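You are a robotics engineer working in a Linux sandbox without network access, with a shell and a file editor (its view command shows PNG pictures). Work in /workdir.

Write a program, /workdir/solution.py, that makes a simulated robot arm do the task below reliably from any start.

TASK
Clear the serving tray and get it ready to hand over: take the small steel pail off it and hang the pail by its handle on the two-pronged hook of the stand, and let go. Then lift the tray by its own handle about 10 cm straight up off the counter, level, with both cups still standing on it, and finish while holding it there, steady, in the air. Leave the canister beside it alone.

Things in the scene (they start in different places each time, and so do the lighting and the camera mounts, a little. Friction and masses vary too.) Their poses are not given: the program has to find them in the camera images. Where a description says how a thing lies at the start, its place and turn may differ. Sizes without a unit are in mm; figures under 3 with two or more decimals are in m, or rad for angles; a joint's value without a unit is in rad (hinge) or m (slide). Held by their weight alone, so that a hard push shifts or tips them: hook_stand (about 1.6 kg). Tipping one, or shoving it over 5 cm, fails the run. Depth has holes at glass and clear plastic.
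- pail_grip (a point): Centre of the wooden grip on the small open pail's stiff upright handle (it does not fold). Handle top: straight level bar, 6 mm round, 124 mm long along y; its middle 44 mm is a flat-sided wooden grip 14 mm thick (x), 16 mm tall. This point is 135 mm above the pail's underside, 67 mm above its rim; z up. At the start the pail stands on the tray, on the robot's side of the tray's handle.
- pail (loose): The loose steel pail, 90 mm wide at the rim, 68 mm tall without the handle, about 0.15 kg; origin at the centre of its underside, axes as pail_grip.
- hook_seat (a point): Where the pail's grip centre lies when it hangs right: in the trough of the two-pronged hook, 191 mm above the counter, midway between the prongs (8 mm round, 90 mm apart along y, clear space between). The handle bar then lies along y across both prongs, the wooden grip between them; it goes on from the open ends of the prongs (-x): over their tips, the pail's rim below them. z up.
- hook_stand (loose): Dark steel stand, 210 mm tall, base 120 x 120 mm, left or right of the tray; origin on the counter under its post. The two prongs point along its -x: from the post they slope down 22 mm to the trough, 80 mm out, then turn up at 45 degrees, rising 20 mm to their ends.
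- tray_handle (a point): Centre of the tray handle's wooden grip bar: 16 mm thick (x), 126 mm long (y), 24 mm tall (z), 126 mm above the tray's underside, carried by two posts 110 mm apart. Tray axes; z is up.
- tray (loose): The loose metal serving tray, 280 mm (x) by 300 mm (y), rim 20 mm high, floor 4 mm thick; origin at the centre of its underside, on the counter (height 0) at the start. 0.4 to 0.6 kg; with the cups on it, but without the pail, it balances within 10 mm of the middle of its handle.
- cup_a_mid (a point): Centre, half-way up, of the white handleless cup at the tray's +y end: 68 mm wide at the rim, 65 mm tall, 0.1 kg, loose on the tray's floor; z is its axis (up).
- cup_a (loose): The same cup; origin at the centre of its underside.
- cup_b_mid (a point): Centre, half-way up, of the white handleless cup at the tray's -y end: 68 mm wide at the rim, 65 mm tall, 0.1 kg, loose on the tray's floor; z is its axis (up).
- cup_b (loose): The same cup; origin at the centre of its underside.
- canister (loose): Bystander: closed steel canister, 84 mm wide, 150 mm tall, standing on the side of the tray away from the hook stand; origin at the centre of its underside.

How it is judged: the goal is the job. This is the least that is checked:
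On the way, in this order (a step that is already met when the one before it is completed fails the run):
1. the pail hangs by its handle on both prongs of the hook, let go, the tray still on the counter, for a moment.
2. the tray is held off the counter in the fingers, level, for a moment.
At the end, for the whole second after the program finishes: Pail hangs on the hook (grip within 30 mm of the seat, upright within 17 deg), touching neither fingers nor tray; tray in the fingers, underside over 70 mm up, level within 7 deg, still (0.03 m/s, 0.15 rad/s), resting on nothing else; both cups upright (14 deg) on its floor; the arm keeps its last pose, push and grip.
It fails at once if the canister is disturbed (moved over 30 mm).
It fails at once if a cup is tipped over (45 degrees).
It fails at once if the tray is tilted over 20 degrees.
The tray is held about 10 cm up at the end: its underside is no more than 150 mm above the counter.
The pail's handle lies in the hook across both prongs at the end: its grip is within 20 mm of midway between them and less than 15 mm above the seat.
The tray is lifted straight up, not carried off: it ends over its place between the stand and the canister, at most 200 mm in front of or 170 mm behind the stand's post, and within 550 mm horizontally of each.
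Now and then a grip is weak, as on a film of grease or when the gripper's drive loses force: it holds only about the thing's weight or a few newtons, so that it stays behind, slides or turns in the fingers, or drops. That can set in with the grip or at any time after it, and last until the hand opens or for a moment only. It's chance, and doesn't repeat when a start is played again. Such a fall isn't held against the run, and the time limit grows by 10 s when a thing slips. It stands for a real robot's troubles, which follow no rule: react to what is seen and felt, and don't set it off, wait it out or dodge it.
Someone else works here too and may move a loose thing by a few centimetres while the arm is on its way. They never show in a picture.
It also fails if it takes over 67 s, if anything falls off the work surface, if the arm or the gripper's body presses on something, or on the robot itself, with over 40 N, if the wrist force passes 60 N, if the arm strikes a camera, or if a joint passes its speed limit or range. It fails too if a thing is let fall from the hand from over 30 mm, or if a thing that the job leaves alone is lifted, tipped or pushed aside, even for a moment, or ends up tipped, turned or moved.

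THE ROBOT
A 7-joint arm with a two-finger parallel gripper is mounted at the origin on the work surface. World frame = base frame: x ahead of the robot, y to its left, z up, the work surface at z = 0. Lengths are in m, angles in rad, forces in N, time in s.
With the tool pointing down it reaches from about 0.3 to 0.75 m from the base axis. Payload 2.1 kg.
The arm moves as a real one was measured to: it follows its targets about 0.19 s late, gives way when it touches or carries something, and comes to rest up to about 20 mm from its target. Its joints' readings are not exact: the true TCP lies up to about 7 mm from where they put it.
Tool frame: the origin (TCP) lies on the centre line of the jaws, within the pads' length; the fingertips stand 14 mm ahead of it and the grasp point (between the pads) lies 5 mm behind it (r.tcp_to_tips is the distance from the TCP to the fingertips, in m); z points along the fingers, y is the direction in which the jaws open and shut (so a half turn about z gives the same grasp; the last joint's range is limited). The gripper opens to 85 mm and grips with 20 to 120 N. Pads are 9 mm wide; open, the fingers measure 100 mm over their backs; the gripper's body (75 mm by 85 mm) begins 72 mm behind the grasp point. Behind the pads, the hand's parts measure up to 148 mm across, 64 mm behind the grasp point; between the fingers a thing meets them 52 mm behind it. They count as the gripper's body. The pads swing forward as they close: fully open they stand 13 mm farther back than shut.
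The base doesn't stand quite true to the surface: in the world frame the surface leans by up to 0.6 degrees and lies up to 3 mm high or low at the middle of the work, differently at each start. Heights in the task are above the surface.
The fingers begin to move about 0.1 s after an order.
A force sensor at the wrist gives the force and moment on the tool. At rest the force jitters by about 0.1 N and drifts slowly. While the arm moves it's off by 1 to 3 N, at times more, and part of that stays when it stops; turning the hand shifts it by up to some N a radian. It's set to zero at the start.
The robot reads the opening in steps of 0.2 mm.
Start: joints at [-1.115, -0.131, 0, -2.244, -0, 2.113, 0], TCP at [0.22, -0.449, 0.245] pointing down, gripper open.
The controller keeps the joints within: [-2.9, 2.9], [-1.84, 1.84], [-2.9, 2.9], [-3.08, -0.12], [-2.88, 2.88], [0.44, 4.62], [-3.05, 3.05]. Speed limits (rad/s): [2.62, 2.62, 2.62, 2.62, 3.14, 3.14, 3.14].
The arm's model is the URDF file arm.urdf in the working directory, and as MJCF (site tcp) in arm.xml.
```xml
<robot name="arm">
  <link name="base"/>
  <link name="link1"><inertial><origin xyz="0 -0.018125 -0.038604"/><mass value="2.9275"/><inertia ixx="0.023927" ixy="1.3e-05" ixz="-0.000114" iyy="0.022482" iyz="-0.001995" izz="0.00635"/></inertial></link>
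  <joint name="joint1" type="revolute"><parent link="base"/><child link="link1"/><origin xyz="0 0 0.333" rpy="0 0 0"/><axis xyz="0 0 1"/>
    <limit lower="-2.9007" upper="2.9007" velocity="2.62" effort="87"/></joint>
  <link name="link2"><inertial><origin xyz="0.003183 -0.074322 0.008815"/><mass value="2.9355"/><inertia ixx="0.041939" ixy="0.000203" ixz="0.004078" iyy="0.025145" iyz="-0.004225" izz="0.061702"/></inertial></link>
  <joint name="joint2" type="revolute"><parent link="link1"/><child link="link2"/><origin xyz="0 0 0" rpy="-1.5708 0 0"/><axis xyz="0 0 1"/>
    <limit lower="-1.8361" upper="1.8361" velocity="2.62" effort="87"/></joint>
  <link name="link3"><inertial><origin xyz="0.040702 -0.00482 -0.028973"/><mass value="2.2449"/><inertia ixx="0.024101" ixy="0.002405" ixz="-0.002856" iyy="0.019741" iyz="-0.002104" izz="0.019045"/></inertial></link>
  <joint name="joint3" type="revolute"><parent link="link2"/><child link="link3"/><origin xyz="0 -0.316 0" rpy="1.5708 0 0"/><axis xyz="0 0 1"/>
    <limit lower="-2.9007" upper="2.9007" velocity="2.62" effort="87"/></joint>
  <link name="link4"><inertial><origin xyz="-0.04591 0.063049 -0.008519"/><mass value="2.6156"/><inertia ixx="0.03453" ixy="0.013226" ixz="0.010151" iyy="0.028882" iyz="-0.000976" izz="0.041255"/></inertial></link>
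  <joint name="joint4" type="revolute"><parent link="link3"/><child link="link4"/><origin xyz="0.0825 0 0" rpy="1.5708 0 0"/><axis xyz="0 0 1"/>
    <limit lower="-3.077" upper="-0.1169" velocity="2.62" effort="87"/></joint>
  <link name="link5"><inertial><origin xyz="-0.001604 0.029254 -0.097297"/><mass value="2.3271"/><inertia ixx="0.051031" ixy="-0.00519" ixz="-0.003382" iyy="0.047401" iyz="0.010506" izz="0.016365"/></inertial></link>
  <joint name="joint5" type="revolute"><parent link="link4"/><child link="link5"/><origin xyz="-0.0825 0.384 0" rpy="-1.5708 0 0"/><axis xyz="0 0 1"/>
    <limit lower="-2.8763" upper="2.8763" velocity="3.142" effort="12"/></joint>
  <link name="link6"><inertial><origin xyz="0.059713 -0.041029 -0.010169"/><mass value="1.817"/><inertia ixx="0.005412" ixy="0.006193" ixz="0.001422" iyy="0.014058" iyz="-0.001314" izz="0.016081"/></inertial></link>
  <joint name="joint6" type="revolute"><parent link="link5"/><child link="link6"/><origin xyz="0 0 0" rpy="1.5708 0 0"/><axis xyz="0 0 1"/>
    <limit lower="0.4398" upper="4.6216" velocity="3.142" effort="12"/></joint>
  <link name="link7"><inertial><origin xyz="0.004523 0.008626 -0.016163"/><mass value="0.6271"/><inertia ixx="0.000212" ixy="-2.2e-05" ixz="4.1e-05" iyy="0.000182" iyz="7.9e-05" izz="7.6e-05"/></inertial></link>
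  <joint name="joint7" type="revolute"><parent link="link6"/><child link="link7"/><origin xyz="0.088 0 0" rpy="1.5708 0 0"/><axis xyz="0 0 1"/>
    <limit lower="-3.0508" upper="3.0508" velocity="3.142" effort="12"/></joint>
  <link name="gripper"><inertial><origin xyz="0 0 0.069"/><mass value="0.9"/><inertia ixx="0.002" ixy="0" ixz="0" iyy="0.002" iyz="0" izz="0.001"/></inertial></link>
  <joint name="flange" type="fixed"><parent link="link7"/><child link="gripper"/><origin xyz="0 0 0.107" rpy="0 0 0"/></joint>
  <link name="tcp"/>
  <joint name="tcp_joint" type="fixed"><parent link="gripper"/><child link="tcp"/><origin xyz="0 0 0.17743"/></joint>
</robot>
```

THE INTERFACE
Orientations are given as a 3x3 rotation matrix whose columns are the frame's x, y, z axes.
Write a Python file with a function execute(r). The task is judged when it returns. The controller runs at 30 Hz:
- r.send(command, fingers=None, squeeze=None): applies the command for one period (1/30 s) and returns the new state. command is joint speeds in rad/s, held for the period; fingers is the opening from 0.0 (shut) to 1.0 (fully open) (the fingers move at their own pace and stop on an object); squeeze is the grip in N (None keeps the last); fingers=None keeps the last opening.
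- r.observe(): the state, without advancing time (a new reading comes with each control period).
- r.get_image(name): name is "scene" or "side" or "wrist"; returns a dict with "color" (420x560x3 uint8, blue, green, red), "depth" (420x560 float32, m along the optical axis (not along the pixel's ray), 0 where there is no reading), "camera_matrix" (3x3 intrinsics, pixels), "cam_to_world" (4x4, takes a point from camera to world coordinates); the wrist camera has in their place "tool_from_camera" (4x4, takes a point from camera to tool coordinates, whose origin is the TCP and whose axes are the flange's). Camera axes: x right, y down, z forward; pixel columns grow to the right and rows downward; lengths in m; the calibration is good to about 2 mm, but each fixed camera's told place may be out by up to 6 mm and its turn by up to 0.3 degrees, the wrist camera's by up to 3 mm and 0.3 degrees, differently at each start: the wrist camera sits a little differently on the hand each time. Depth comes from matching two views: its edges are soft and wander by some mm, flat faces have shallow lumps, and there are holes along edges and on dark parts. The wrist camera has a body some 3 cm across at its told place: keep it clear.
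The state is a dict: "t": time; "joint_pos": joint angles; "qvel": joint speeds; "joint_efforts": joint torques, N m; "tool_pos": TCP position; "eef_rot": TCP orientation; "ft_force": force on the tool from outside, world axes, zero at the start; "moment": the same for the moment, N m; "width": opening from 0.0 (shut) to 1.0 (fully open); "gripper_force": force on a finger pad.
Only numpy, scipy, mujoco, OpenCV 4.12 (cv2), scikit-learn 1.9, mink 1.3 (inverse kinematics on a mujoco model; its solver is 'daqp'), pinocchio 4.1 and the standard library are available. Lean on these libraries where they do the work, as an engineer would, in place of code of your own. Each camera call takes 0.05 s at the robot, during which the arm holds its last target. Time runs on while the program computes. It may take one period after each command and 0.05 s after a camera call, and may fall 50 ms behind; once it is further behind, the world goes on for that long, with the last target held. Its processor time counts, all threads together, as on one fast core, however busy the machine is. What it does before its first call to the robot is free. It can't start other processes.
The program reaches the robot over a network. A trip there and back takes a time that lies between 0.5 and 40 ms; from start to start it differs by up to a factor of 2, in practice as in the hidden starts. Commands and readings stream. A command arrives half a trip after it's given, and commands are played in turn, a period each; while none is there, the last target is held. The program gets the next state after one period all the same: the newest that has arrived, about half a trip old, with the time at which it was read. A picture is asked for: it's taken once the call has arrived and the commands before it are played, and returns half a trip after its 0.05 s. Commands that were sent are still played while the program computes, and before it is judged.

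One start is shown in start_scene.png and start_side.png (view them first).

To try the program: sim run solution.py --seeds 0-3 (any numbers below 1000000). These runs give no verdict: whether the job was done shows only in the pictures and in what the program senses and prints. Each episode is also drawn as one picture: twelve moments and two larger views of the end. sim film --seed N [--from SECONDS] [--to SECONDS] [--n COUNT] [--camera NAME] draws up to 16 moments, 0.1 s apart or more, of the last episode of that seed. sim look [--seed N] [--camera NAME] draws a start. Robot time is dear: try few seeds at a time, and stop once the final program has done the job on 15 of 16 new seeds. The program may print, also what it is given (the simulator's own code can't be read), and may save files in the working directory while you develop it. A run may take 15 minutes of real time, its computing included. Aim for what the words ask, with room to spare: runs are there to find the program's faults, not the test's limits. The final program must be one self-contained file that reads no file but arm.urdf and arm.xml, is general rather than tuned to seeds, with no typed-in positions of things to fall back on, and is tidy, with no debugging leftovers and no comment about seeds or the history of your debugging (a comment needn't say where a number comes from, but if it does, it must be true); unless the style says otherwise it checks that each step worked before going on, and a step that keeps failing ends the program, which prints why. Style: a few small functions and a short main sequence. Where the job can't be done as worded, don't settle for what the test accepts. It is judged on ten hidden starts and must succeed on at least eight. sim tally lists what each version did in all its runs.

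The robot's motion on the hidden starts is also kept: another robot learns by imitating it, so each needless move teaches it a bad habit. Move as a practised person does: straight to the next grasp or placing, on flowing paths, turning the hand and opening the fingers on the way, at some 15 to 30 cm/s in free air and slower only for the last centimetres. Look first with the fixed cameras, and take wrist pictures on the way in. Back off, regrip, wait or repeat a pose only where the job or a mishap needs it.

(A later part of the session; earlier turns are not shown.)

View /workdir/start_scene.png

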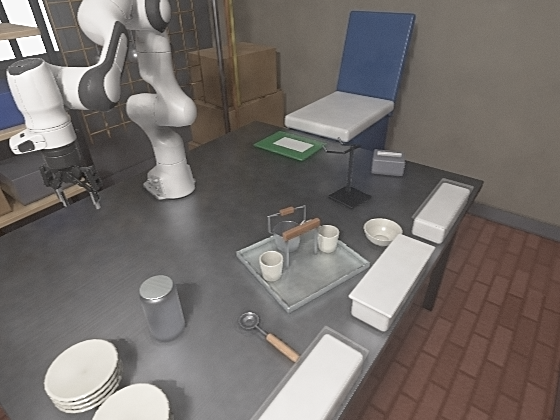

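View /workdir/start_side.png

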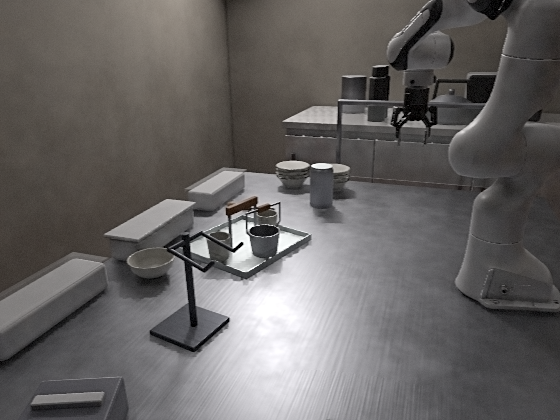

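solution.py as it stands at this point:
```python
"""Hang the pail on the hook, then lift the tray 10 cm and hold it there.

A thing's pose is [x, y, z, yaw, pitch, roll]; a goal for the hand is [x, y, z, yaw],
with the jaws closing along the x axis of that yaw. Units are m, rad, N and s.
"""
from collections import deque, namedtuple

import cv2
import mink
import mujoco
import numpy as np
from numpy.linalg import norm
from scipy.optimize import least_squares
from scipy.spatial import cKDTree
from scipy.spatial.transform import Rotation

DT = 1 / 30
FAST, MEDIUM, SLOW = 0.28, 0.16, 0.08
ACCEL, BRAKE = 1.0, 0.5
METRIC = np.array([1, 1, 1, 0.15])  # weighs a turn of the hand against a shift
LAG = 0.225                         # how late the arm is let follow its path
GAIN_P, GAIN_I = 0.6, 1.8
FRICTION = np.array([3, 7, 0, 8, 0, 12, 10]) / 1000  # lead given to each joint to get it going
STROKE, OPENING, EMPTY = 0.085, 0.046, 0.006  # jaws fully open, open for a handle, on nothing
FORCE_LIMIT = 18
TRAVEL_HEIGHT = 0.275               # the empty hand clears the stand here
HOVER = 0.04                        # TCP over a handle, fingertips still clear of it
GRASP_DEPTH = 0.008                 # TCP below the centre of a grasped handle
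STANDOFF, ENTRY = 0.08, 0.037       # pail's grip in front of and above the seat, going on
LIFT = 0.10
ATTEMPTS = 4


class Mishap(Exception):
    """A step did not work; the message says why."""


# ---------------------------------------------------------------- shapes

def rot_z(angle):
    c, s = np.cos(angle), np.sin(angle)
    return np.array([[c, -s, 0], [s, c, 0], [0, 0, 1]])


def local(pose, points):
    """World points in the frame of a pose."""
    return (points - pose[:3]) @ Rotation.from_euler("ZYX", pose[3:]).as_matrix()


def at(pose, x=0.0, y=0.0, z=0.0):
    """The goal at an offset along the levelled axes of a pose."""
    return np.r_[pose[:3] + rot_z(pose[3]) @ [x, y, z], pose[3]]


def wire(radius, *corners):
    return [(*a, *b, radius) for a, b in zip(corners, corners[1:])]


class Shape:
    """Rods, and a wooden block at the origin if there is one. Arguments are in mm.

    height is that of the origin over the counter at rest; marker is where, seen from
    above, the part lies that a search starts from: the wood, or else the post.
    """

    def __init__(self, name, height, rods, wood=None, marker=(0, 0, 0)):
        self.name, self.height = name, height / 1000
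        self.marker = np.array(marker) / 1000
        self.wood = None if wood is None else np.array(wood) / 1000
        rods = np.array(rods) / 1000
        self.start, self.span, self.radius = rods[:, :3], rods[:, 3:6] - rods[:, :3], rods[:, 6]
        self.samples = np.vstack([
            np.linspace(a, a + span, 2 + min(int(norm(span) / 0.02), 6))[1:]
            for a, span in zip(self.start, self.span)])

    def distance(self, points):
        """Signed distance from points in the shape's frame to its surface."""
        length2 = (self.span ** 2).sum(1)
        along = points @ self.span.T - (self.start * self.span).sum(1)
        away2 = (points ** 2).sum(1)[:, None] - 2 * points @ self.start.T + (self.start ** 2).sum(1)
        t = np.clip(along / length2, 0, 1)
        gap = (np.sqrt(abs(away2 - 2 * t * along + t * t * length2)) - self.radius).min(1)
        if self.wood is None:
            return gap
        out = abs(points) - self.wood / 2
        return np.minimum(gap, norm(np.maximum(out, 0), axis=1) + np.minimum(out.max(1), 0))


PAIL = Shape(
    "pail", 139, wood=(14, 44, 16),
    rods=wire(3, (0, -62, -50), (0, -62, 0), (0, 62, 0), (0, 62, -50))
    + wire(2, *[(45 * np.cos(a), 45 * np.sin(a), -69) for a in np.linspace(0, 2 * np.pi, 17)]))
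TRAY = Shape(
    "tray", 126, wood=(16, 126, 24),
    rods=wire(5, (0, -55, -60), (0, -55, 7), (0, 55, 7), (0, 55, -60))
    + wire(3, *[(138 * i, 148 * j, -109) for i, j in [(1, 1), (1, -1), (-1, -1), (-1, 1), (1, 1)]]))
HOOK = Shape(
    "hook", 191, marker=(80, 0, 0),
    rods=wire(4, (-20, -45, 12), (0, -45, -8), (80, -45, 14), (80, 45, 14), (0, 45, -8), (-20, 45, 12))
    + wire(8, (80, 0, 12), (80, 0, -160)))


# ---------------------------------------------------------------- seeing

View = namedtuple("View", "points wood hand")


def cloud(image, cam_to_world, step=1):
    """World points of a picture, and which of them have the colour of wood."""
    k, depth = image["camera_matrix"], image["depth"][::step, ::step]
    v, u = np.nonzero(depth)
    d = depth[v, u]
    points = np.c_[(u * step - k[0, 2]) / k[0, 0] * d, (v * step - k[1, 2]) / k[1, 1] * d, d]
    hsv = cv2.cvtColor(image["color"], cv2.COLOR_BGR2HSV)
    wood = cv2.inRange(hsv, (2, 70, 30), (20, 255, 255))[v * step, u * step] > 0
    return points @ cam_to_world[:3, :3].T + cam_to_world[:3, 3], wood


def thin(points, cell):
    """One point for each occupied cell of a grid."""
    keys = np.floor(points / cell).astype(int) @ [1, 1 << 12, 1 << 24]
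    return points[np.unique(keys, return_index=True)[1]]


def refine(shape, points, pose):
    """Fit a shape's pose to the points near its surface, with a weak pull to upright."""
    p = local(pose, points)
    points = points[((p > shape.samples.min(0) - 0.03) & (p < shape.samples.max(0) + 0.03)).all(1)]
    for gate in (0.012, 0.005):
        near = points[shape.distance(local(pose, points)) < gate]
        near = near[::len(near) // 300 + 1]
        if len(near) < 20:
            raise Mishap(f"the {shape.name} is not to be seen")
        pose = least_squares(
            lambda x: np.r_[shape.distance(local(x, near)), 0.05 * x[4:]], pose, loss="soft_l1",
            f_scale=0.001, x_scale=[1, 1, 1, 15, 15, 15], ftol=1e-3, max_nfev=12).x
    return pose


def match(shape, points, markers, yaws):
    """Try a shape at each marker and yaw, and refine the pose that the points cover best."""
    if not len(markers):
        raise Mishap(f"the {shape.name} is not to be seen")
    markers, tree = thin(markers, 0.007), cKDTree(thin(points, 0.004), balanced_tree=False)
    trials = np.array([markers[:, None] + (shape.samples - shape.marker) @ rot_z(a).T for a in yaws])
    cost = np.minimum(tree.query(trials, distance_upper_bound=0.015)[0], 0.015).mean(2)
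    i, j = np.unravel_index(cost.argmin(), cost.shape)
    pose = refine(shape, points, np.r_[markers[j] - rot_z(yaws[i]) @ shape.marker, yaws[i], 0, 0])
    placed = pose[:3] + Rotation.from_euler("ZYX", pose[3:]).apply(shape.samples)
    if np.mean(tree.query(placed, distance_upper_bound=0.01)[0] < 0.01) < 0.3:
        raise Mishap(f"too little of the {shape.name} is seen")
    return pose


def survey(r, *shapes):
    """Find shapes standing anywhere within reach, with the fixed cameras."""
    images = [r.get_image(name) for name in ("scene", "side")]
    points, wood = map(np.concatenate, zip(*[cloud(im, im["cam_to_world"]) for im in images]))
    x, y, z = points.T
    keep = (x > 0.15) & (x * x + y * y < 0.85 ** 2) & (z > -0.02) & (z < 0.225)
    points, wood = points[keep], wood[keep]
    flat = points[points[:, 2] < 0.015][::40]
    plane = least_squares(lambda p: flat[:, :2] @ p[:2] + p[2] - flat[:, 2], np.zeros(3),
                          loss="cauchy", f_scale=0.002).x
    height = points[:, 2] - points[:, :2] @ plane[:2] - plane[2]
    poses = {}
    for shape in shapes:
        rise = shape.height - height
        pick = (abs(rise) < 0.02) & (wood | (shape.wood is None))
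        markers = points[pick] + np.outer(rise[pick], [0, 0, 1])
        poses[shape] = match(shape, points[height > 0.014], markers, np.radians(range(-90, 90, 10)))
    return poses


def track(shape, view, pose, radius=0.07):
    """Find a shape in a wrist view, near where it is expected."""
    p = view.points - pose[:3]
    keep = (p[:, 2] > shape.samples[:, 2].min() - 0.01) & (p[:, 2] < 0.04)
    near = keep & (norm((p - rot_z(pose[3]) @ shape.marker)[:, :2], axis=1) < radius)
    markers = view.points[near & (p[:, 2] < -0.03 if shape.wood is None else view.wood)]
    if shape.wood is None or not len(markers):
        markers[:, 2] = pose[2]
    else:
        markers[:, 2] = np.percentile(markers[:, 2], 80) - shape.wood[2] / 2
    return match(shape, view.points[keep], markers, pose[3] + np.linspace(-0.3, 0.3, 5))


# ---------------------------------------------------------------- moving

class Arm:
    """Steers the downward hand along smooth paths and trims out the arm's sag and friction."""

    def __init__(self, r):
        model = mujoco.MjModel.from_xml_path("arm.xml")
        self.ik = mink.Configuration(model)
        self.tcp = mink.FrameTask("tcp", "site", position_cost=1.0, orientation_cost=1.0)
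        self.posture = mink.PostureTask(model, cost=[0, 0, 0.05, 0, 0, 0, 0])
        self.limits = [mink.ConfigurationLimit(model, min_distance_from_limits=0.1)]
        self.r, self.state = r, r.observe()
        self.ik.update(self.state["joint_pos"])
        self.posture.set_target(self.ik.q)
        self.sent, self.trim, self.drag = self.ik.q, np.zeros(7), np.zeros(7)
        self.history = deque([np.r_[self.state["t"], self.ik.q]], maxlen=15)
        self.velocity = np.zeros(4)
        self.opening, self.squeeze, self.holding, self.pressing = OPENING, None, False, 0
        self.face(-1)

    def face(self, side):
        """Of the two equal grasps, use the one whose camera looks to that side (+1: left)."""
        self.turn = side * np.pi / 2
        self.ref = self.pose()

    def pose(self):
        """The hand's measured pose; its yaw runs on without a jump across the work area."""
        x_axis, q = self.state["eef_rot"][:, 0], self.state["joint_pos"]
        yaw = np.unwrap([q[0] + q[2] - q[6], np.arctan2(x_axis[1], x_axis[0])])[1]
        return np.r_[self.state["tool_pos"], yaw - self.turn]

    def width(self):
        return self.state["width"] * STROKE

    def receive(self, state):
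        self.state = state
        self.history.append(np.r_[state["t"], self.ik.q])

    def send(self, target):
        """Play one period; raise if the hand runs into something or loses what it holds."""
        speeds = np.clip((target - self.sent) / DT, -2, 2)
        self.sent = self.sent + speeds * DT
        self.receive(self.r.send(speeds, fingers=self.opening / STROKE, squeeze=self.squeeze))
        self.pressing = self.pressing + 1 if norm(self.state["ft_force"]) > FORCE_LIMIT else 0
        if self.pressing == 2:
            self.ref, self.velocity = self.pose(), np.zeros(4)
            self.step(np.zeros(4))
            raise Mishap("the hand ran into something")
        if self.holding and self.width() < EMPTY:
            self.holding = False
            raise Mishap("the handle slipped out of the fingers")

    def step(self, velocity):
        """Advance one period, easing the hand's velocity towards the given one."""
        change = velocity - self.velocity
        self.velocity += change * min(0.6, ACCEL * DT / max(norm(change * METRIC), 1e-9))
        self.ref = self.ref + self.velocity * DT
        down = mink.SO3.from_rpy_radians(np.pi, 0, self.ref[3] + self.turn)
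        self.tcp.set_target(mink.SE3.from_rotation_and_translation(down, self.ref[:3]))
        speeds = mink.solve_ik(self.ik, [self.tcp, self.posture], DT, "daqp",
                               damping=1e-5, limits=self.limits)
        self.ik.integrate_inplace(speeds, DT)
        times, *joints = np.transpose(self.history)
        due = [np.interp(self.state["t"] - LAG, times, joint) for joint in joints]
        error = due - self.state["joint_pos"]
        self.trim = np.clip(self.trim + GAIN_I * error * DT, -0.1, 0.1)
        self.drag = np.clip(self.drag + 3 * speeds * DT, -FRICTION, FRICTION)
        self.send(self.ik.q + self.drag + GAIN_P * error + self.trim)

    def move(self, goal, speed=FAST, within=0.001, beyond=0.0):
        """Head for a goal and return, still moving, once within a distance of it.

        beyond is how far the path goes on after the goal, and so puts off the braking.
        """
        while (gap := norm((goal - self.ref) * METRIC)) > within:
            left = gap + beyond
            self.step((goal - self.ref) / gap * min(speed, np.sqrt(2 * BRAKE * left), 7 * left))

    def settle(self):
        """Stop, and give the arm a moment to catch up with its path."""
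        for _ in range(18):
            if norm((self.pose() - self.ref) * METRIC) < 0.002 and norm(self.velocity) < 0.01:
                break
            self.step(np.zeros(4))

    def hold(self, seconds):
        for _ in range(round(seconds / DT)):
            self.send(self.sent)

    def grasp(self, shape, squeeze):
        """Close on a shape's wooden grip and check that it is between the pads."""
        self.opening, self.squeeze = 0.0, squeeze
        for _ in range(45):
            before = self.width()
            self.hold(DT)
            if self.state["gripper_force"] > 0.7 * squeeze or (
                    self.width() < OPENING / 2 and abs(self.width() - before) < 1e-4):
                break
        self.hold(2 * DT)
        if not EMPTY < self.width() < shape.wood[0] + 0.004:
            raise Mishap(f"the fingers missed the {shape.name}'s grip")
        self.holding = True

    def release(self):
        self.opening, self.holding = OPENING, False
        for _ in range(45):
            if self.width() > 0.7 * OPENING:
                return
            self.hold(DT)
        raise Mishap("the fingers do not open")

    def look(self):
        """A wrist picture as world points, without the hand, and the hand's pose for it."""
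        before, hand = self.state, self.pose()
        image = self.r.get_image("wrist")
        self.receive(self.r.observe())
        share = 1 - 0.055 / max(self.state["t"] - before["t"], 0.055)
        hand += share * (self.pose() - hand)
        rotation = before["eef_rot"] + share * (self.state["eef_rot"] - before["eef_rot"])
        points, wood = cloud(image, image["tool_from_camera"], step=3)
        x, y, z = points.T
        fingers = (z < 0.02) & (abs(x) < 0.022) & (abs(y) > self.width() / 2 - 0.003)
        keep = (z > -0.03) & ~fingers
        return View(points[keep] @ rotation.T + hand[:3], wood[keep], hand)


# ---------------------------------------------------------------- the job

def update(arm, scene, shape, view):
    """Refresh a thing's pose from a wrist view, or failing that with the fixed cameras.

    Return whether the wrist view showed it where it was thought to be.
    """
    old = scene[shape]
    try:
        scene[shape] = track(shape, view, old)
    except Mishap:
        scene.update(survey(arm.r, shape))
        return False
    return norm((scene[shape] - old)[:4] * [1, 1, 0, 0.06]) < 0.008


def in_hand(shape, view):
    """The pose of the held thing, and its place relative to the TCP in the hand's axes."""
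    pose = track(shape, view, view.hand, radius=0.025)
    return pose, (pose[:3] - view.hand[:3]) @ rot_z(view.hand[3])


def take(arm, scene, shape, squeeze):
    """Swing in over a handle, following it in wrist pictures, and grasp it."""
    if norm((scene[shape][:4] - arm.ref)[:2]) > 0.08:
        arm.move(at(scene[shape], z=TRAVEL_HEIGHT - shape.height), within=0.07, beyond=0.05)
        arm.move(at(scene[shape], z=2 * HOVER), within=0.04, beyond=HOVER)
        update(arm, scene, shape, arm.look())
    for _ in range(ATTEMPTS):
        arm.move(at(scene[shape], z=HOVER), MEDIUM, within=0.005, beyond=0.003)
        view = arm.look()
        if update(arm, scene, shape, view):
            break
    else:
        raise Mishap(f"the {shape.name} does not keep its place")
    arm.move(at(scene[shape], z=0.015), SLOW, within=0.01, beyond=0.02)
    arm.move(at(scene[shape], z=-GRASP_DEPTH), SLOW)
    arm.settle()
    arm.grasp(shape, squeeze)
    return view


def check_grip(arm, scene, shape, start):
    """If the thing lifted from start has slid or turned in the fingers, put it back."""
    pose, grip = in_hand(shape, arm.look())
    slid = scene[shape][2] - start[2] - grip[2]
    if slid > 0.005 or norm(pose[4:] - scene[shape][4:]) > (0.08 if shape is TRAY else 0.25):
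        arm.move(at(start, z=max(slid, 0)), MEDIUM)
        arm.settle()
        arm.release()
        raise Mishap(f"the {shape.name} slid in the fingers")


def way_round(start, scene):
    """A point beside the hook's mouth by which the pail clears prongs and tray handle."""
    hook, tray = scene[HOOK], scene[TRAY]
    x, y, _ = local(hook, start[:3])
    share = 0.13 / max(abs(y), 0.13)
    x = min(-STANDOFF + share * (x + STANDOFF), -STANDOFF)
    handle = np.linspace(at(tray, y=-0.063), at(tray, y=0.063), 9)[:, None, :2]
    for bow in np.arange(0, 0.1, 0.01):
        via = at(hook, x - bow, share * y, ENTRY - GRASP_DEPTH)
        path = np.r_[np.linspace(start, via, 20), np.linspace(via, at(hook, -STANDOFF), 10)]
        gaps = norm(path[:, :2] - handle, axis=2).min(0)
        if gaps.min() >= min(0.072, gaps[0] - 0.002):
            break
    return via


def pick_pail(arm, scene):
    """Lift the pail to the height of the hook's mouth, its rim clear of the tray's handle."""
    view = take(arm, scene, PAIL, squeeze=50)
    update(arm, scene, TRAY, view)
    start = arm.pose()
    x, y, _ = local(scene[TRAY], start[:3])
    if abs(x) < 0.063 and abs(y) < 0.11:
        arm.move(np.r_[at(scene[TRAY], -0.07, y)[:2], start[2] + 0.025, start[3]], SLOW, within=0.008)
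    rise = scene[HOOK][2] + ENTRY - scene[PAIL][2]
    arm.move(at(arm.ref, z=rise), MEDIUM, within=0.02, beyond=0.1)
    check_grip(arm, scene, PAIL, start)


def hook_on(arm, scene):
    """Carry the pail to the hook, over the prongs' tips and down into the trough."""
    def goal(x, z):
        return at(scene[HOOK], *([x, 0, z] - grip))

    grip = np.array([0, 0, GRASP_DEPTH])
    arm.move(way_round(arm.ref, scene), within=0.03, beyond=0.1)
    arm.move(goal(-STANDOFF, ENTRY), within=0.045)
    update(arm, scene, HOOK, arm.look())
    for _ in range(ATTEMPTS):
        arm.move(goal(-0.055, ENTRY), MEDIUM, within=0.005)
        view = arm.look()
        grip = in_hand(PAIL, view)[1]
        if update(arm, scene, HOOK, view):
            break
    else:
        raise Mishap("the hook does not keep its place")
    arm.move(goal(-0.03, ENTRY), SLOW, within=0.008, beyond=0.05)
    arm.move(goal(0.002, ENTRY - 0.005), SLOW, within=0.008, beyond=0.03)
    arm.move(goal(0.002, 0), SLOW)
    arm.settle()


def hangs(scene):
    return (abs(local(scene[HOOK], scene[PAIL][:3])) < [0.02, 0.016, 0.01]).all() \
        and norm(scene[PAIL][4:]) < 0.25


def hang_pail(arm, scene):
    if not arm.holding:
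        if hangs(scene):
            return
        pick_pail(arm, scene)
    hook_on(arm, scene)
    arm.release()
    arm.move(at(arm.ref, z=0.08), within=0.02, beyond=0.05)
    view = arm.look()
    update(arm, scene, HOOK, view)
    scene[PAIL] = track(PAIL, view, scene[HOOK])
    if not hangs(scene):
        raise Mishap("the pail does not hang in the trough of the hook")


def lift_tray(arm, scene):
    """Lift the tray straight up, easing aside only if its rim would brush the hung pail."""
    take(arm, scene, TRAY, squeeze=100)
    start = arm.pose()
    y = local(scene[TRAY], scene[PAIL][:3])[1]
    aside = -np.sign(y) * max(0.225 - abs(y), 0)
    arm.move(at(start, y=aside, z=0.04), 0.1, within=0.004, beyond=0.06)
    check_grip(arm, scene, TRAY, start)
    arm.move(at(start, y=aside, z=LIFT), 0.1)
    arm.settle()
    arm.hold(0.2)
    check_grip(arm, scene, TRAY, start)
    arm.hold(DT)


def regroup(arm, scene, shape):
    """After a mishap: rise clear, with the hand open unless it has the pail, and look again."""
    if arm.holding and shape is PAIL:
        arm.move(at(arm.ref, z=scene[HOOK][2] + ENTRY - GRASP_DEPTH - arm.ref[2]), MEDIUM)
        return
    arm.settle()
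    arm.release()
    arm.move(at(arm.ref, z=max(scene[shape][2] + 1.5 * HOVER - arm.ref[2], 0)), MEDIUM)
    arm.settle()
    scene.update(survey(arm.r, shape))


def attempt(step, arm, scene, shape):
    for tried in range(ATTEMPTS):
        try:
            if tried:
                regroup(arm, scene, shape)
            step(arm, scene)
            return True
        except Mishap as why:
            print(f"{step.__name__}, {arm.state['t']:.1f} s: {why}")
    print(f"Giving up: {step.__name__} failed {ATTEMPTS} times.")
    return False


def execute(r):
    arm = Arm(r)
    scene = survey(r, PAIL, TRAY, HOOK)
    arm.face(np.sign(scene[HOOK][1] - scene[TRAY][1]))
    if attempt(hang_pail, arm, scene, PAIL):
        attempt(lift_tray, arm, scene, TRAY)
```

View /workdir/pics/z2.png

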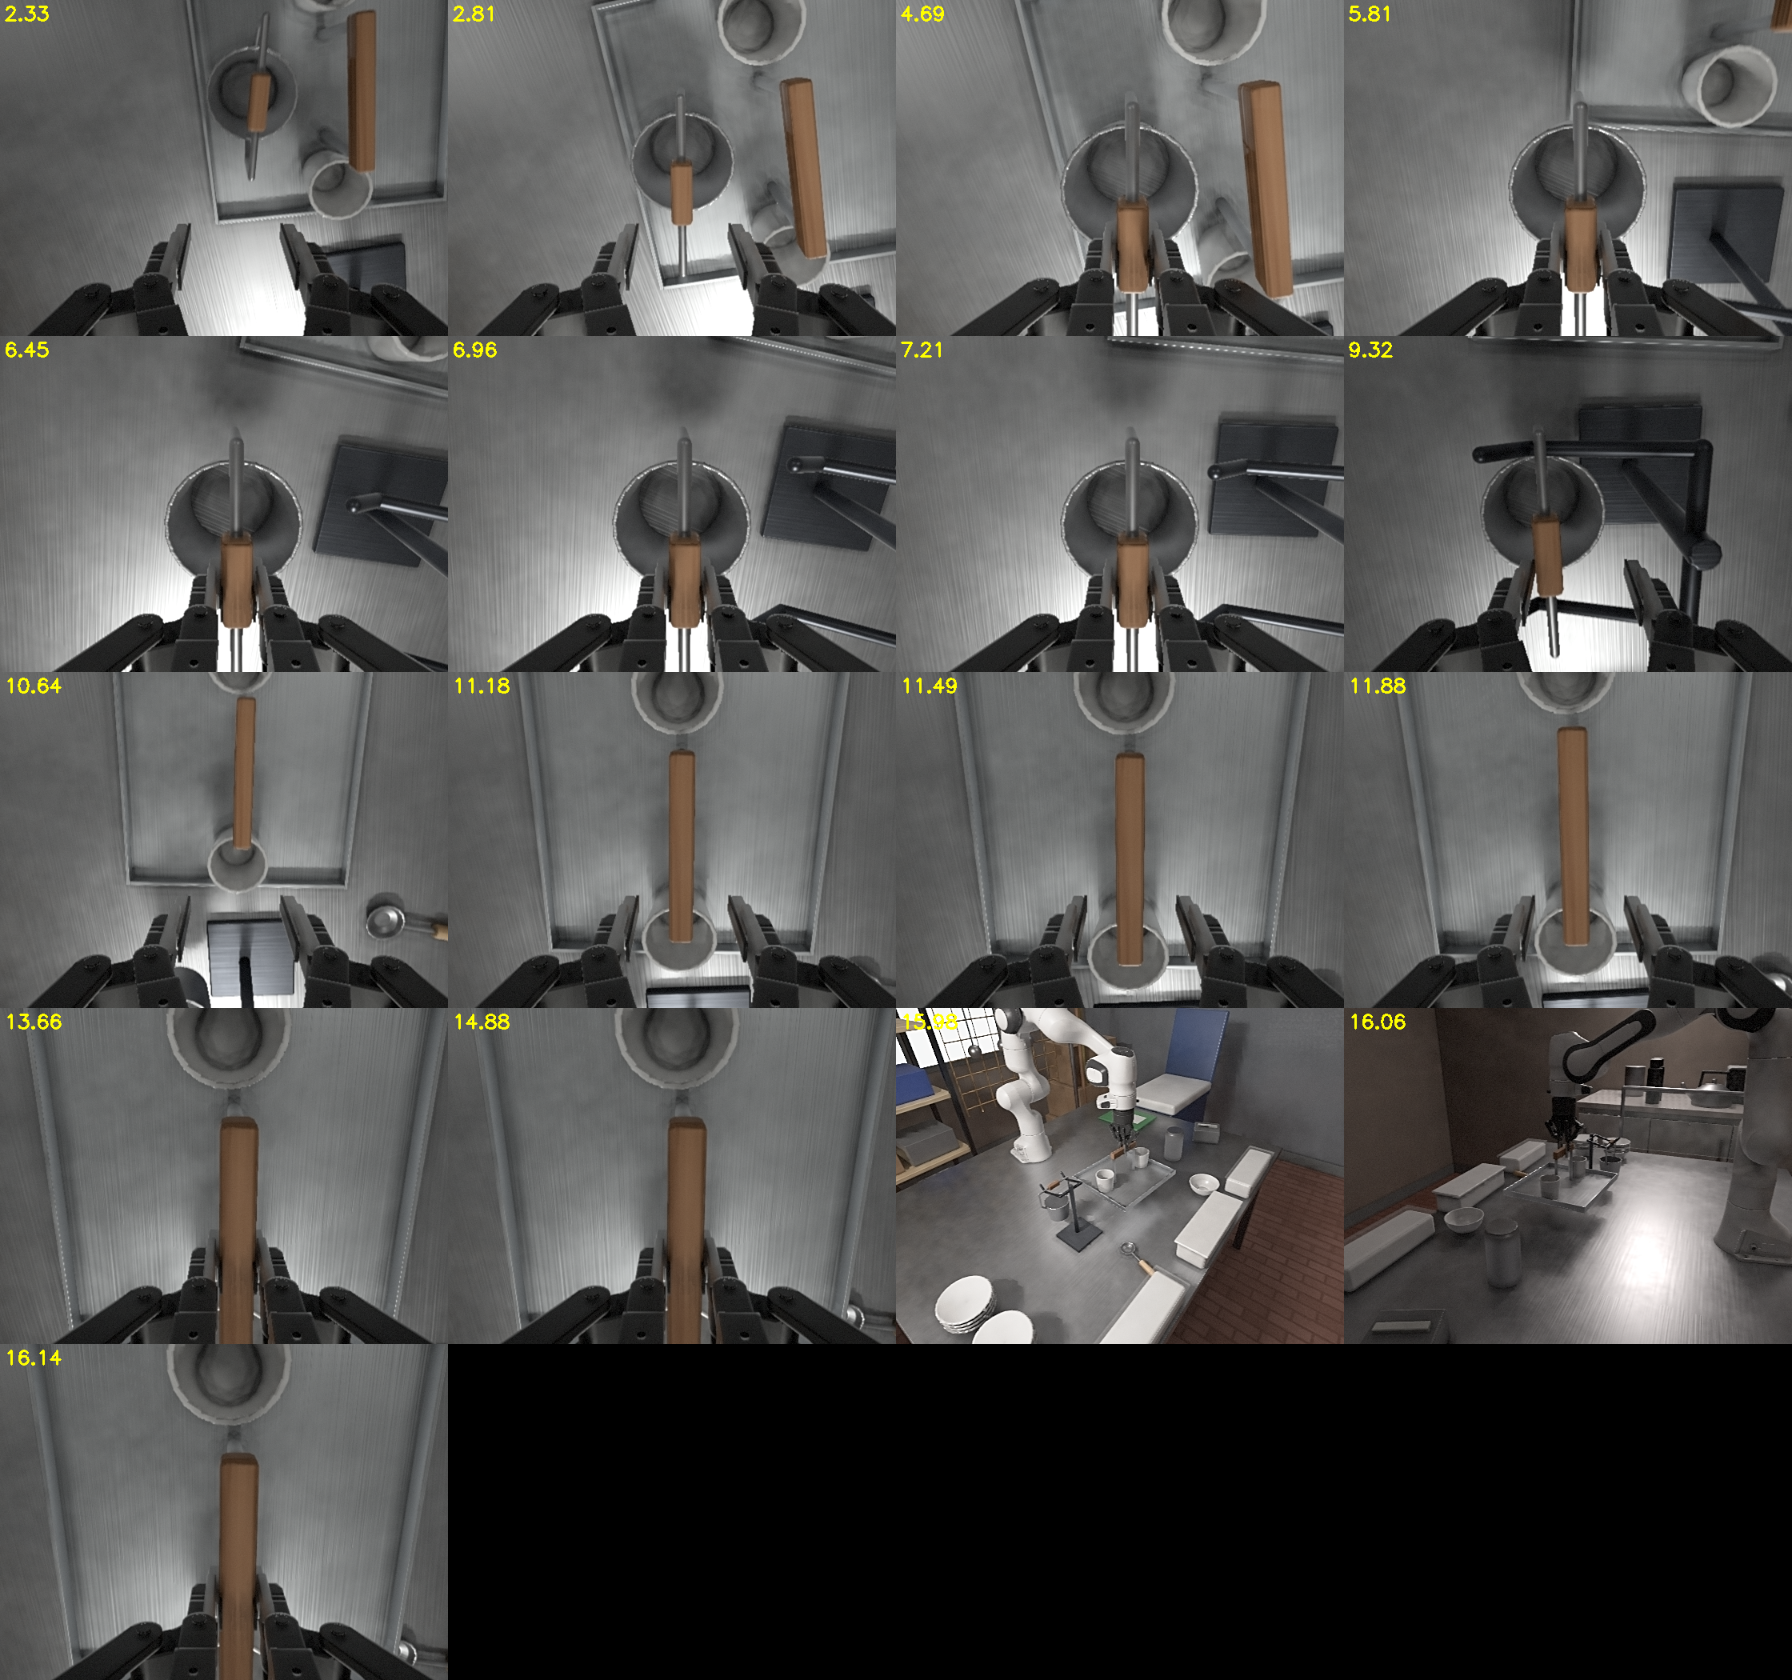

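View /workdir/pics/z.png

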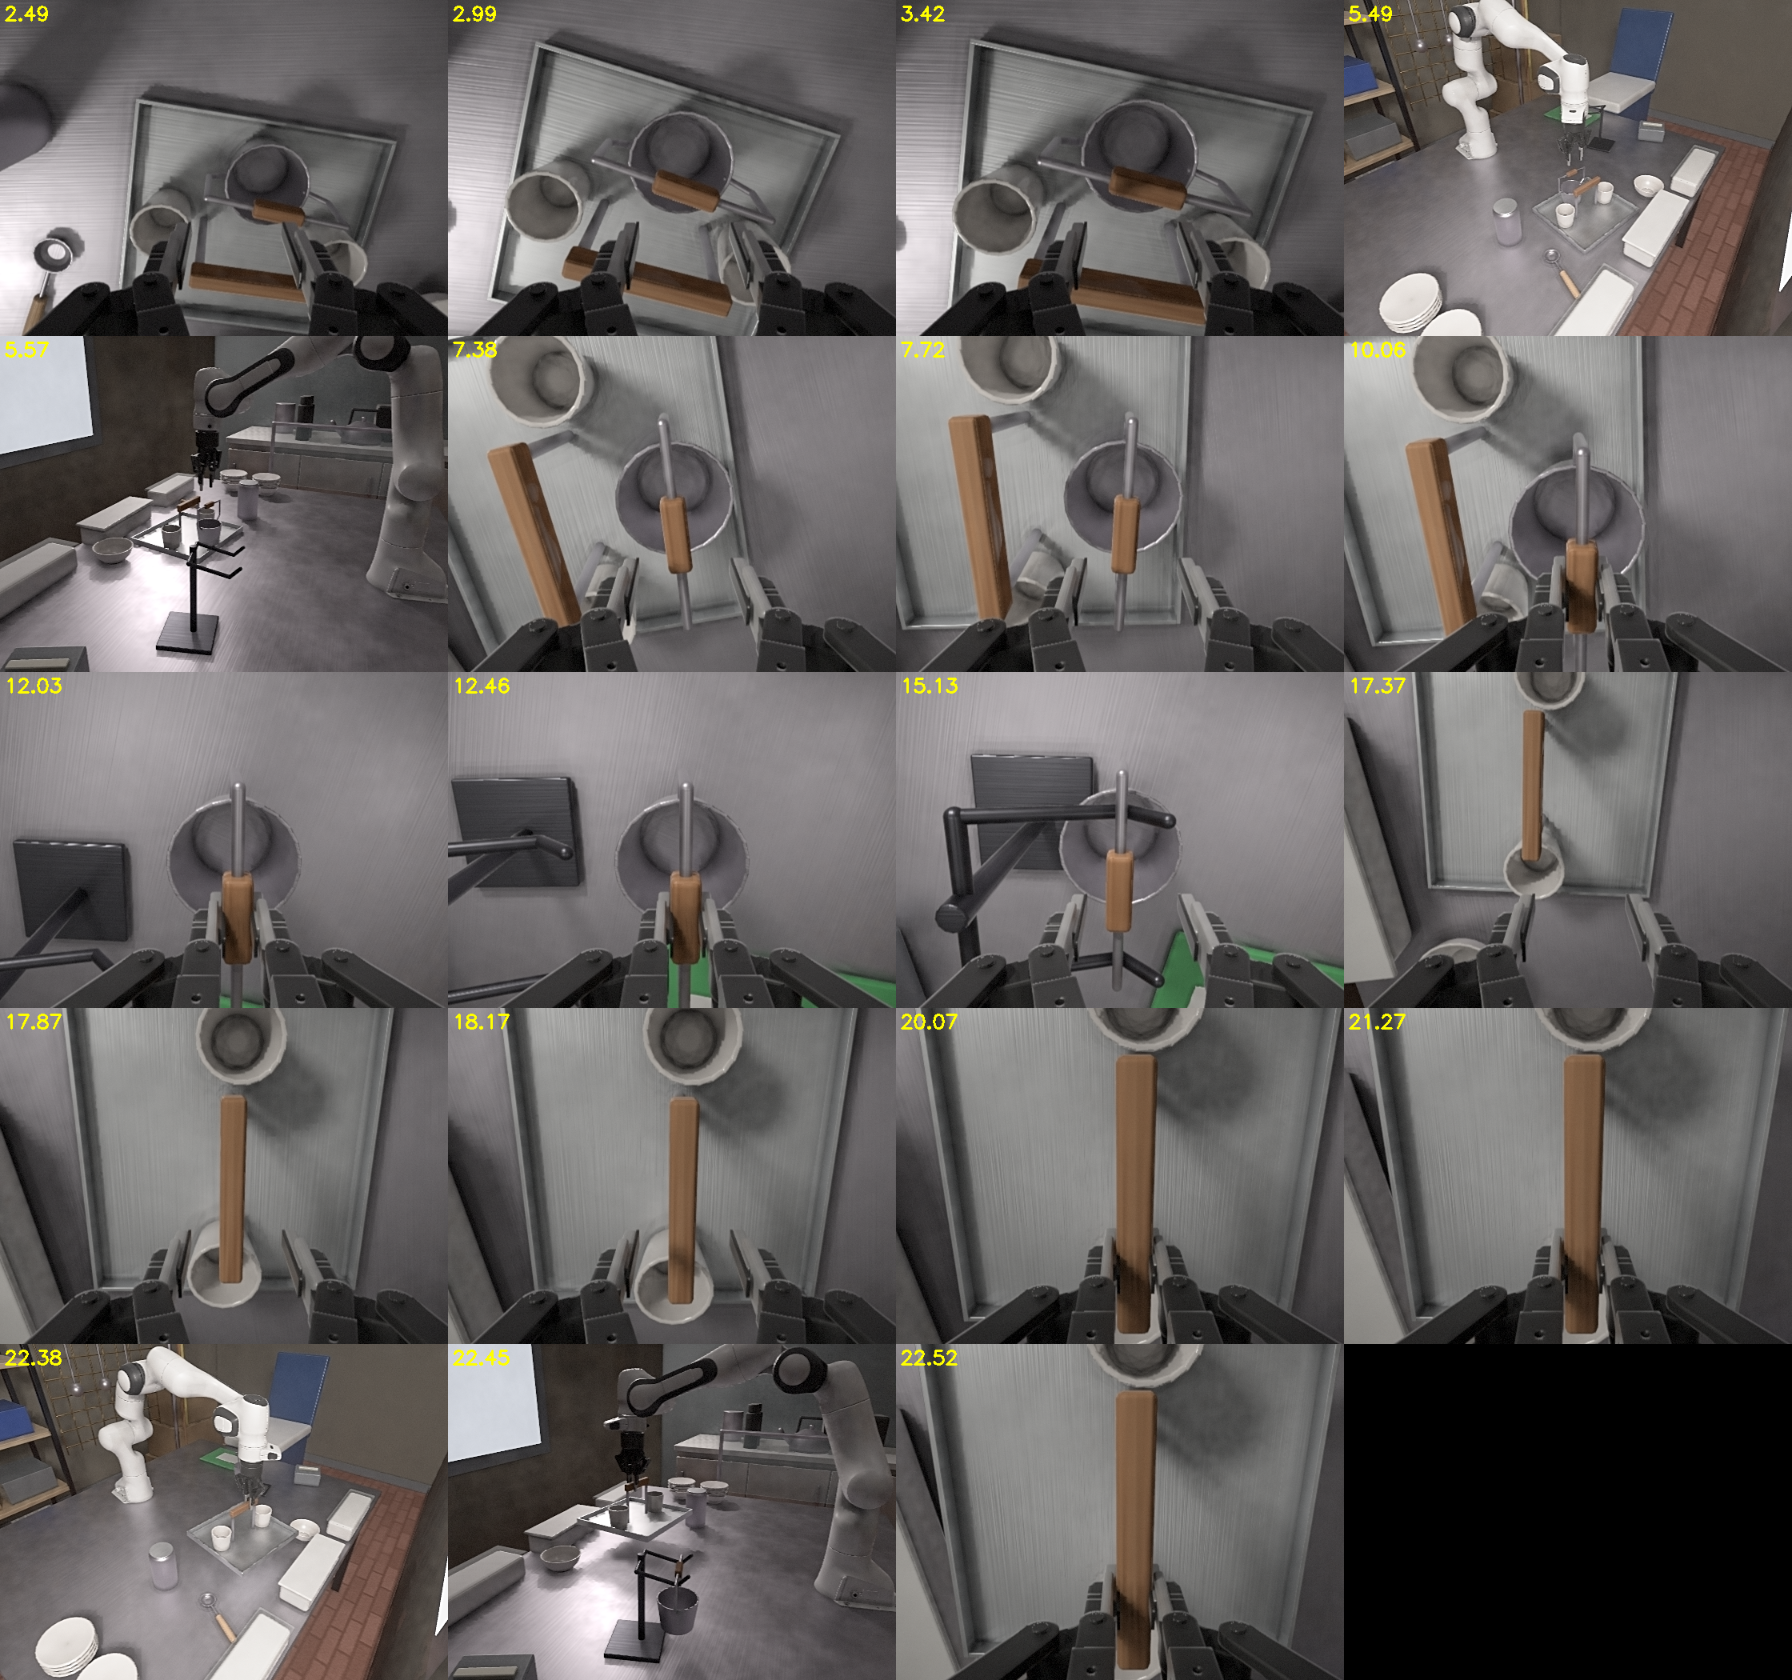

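```bash
cd /workdir; python3 - <<'E'
s=open('solution.py').read()
a=s.index("def refine(");b=s.index("def survey(")
s=s[:a]+'''def refine(shape, points, pose):
    """Fit a shape's pose to the points near its surface, with a weak pull to the first guess."""
    p, angles = local(pose, points), pose[3:]
    points = points[((p > shape.samples.min(0) - 0.03) & (p < shape.samples.max(0) + 0.03)).all(1)]
    for gate in (0.012, 0.008, 0.004):
        near = points[shape.distance(local(pose, points)) < gate]
        near = near[::len(near) // 300 + 1]
        if len(near) < 20:
            raise Mishap(f"the {shape.name} is not to be seen")
        base = pose
        pose = base + least_squares(
            lambda d: np.r_[shape.distance(local(base + d, near)), 0.05 * ((base + d)[3:] - angles)],
            np.zeros(6), loss="soft_l1", f_scale=0.0015, x_scale=[0.01] * 3 + [0.15] * 3,
            ftol=3e-3, max_nfev=12).x
    return pose


def misfit(points, trials):
    """The mean distance, capped, from each trial's samples to the nearest points."""
    tree = cKDTree(thin(points, 0.004), balanced_tree=False)
    return np.minimum(tree.query(trials, distance_upper_bound=0.015)[0], 0.015).mean(-1)


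def match(shape, points, wood, markers, yaws):
    """Try a shape at each marker and yaw, and refine the pose that the points cover best."""
    def trials(samples):
        return np.array([markers[:, None] + (samples - shape.marker) @ rot_z(a).T for a in yaws])

    if not len(markers):
        raise Mishap(f"the {shape.name} is not to be seen")
    markers = thin(markers, 0.007)
    cost = misfit(points, trials(shape.samples))
    if shape.wood is not None:
        spine = np.linspace([0, -0.5, 0.3], [0, 0.5, 0.3], 5) * shape.wood
        cost += misfit(points[wood], trials(spine))
    i, j = np.unravel_index(cost.argmin(), cost.shape)
    pose = refine(shape, points, np.r_[markers[j] - rot_z(yaws[i]) @ shape.marker, yaws[i], 0, 0])
    if misfit(points, pose[:3] + Rotation.from_euler("ZYX", pose[3:]).apply(shape.samples)) > 0.0135:
        raise Mishap(f"too little of the {shape.name} is seen")
    return pose


'''+s[b:]
s=s.replace("""    poses = {}
""","""    points, wood, height = (a[height > 0.014] for a in (points, wood, height))
    poses = {}
""").replace("points[height > 0.014], markers","points, wood, markers")
a=s.index("def track(");b=s.index("# ---------------------------------------------------------------- moving")
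s=s[:a]+'''def track(shape, view, pose, radius=0.065):
    """Find a shape in a wrist view, near where it is expected."""
    rise = view.points[:, 2] - pose[2]
    keep = (rise > shape.samples[:, 2].min() - 0.02) & (rise < 0.04)
    points, wood, rise = view.points[keep], view.wood[keep], rise[keep]
    near = norm(points[:, :2] - at(pose, *shape.marker)[:2], axis=1) < radius
    if shape is HOOK:
        post = thin(points[near & (abs(rise + 0.085) < 0.055)] * [1, 1, 0], 0.007)
        markers = np.vstack([post + [0, 0, pose[2] + dz] for dz in (-0.008, 0, 0.008)])
        return match(shape, points, wood, markers, pose[3] + np.linspace(-0.12, 0.12, 3))
    markers = points[near & wood & (rise > -0.04)]
    if len(markers):
        markers[:, 2] = np.percentile(markers[:, 2], 85) - shape.wood[2] / 2
    pose = match(shape, points, wood, markers, pose[3] + np.linspace(-0.45, 0.45, 7))
    if shape is TRAY:
        # Little else in view fixes the tray along its handle: go by the end nearest the camera.
        x, y, z = local(pose, points).T
        top = y[(abs(x) < 0.006) & (abs(y) < 0.11) & (abs(z - shape.wood[2] / 2) < 0.004)]
        end = np.min(view.side * top, initial=0)
        pose[:4] = at(pose, y=view.side * (end + shape.wood[1] / 2))
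    return pose


'''+s[b:]
s=s.replace('"points wood hand"','"points wood hand side"').replace("wood[keep], hand)","wood[keep], hand, np.sign(self.turn))")
open('solution.py','w').write(s)
E
cat > replay.py <<'E'
import pickle,glob,sys,time,numpy as np,solution as S
np.set_printoptions(precision=3,suppress=True,linewidth=200)
class F:
    def __init__(s,pics): s.p=list(pics);s.s=pics[0][2]
    def observe(s): return s.s
    def get_image(s,n): n,im,a,s.s=s.p.pop(0);return im
def view(p,side):
    a=S.Arm(F([p]));a.face(side);return a.look()
SH={'pail':S.PAIL,'tray':S.TRAY,'hook':S.HOOK}
fm=lambda x:' '.join('%5.0f'%(v*1e3) for v in x)
if __name__=='__main__':
  for f in sorted(glob.glob('data/r1*.pkl')):
    log,pics,fits=pickle.load(open(f,'rb'));sc=S.survey(F(pics),*SH.values());side=np.sign(sc[S.HOOK][1]-sc[S.TRAY][1]);print(f)
    out={n:[fm(sc[s])] for n,s in SH.items()};T=0
    for l in fits[3:]:
        t,n=l.split()[:2];p=min([p for p in pics if p[3]['t']<=float(t)+.01],key=lambda p:abs(p[3]['t']-float(t)))
        if p[0]!='wrist':continue
        v=view(p,side);t0=time.process_time()
        try:
            if n!='hook' and p[3]['width']<.2: x,g=S.in_hand(SH[n],v);out[n].append('hand'+fm(np.r_[g,x[4:]]))
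            elif n=='pail' and np.linalg.norm(v.hand[:2]-sc[S.HOOK][:2])<.05: out[n].append('hung'+fm(S.local(sc[S.HOOK],S.track(S.PAIL,v,sc[S.HOOK])[:3])))
            else: sc[SH[n]]=S.track(SH[n],v,sc[SH[n]]);out[n].append(fm(sc[SH[n]]))
        except S.Mishap as e: out[n].append(str(e))
        T=max(T,time.process_time()-t0)
    for n in out: print(' ',n,' |'.join(out[n]))
    print(T)
E
OMP_NUM_THREADS=1 python3 replay.py
```

```text
data/r10964989.pkl
  pail   438   147   134   166     1   -13 |  440   140   144   112   -11   -21 |  439   143   145   111   -23   -15 |hand    1     2     9    -5     1 |hand    1     2     9    -8    -3 |hung    2    -3    -1
  tray   525   141   128     6    -2     8 |  528   134   133   -21    56   -11 |  528   136   133    -4   -15   -13 |  528   136   133   -11   -13    -2 |hand    1     1     8   -12     5 |hand    2     1     7    15   -21
  hook   442   358   194   443    14    12 |  447   360   198   354   -11     4 |  443   360   198   362   -21     2 |  442   362   197   366   -28    -2
0.04886671999999992
data/r11059507.pkl
  pail   673    74   139  -153    -2    -5 |  676    74   145  -206   -23    -4 |  675    76   146  -203     4     0 |hand   -2     2     9   -36    -5 |hand   -1     2     8   -15     4 |hand   -1     2     9   -14    -5 |hung    2    -0    -1
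  tray   672    78   132  -176    -3    -8 |  676    73   136  -160    59    -2 |  678    72   133  -195    30   -17 |  677    74   134  -202   -15    -7 |  676    74   134  -200   -18    -2 |hand   -1   -23     8   -17    -5 |hand   -1   -23     8   -13    -6
  hook   483   338   186    99   -10    19 |  491   343   200    38    -8     4 |  488   342   200    46   -21     2 |  488   342   200    45   -23     4 |  488   344   201    45   -25     3
0.05170030000000003
data/r11122836.pkl
  pail   439    -2   129  -178   -13    19 |  440   -10   138  -320    -3   -14 |  439    -8   140  -322   -20   -11 |hand   -1     3     8   -11    -2 |hand   -1     3     8    -1    -5 |hung    2    -0    -1
  tray   528   -10   123  -113    -2     1 |  530   -17   127  -125    35   -20 |  530   -17   127  -136    -6   -10 |  531   -14   128  -136    -6    -7 |hand    1     8     8    13     3 |hand   -1     8     8    -7    -3
  hook   504   395   189  -316     2    11 |  511   390   196  -355    -7    -0 |  509   393   196  -370   -20     8 |  509   395   195  -374   -18     8
0.05309014000000012
data/r11131023.pkl
  pail   588   -30   139  -153   -38    24 |  593   -43   146  -279    -3   -19 |  594   -38   148  -275    13   -17 |  594   -38   147  -264     3   -14 |  589   -38   147  -281     2   -20 |  588   -38   147  -281   -11   -23 |hand   -1     2     9   -29   -12 |hand   -1     2     5    -9   -12 |hung    4     0    -7
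  tray   667   -48   130  -176    -0     4 |  670   -58   135  -207     5   -24 |  669   -57   135  -204    -9   -18 |  670   -57   135  -207   -15    -9 |  670   -56   134  -203    -7   -10 |hand   -1   -24     7   -12    -7 |hand   -1   -24     6   -10   -12
  hook   365   395   196   271     0     3 |  375   392   199   122    68   -67 |  362   390   203   202    26   -77 |  369   390   206   257   -30   -10
0.053941589999999984
data/r11148729.pkl
  pail   491    31   130   139    14   -20 |  494    23   142    50    27   -27 |  494    27   143    50     7    -8 |hand   -2     3     8   -17    -3 |hand   -2     3     8    -2    -5 |hand   -2     3     8     7     7 |hand   -2     3     8     3     1 |hung    2    -6    -5
  tray   580    43   123   132    12     5 |  582    36   130    98    15    26 |  583    33   128    94    10    16 |  582    38   130    94     4    -7 |hand   -2     9     7    -2    -9 |hand   -2    10     7     2   -14
  hook   554  -292   185   -12     7    11 |  541  -312   187   246    -1    -1 |  553  -302   193   -13     7   -17 |  553  -303   194    -7     6   -20 |  552  -302   194   -11     5   -19 |  553  -296   198   -54    30   -47
0.05200715000000011
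data/r11165406.pkl
  pail   433   -51   131  -120   -42    16 |  437   -59   138  -126    -2   -28 |  436   -57   139  -121   -18   -22 |hand   -1     2     9   -27   -14 |hand   -0     2     4    -3   -44 |hand   -0     2     4     2   -39 |hand   -0     2     4   -14   -50 |hung    5    -4    -6
  tray   523   -47   124    42   -11     7 |  528   -54   127    21    29   -15 |  527   -50   129     6   -18   -18 |  527   -52   128     9   -19   -13 |hand   -0     1     9   -12   -11 |hand   -0     1     9   -12   -10
  hook   473   426   189    84   -10    -3 |  456   455   183  -218   -71   -23 |  463   449   195    -5   -31     5 |  462   448   195     5   -32     2 |  464   448   195    -0   -28     3 |  461   450   200   -13   -59     1
0.05009850999999976
data/r11237392.pkl
  pail   476    14   130  -343   -67    59 |  479     2   141  -308    -9     6 |  477     5   141  -308   -13     6 |hand    0     2    10   -20    12 |hand    1     2    10    -2     8 |hand    0     2    10     2    12 |hand    0     2    10    -6    12 |hung    9    -9    -5
  tray   558     2   125  -100   -12     7 |  560   -12   129  -103    72    10 |  563   -15   128  -121    24    14 |  562   -10   129  -125    -8    -1 |  563    -9   128  -125    38     1 |  561    -9   128  -126   -17     1 |hand    1     0     8   -10    -4 |hand    3    -0     7    24    17
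  hook   481  -263   185   -95    -8     0 |  468  -288   184   113   -30     4 |  483  -282   191   -73    -5    -7 |  484  -282   191   -70    -4   -12 |  483  -282   191   -71    -6   -11 |  465  -271   197   -50   -33   -17
0.05283095999999965
data/r11265314.pkl
  pail   594   -63   134  -276     9   -18 |  594   -84   139  -312    -2    -2 |  596   -75   141  -314     2   -15 |hand    0     2    10     0    -3 |hand    0     2     9    -2    -5 |hung    4    -4    -7
  tray   593   -63   131  -313     9    -6 |  599   -73   131  -327     6    -2 |  601   -77   129  -326    28    19 |  599   -72   129  -334    -9    -3 |  599   -71   130  -333    -4   -14 |hand    1     3     8    -3    -6 |hand    0     3     8    -6   -12
  hook   483  -403   194   148    -2    -1 |  486  -411   197   122    12   -25 |  476  -407   200   101    54    16 |  486  -404   201    58    -9   -12
0.05360164000000012
```

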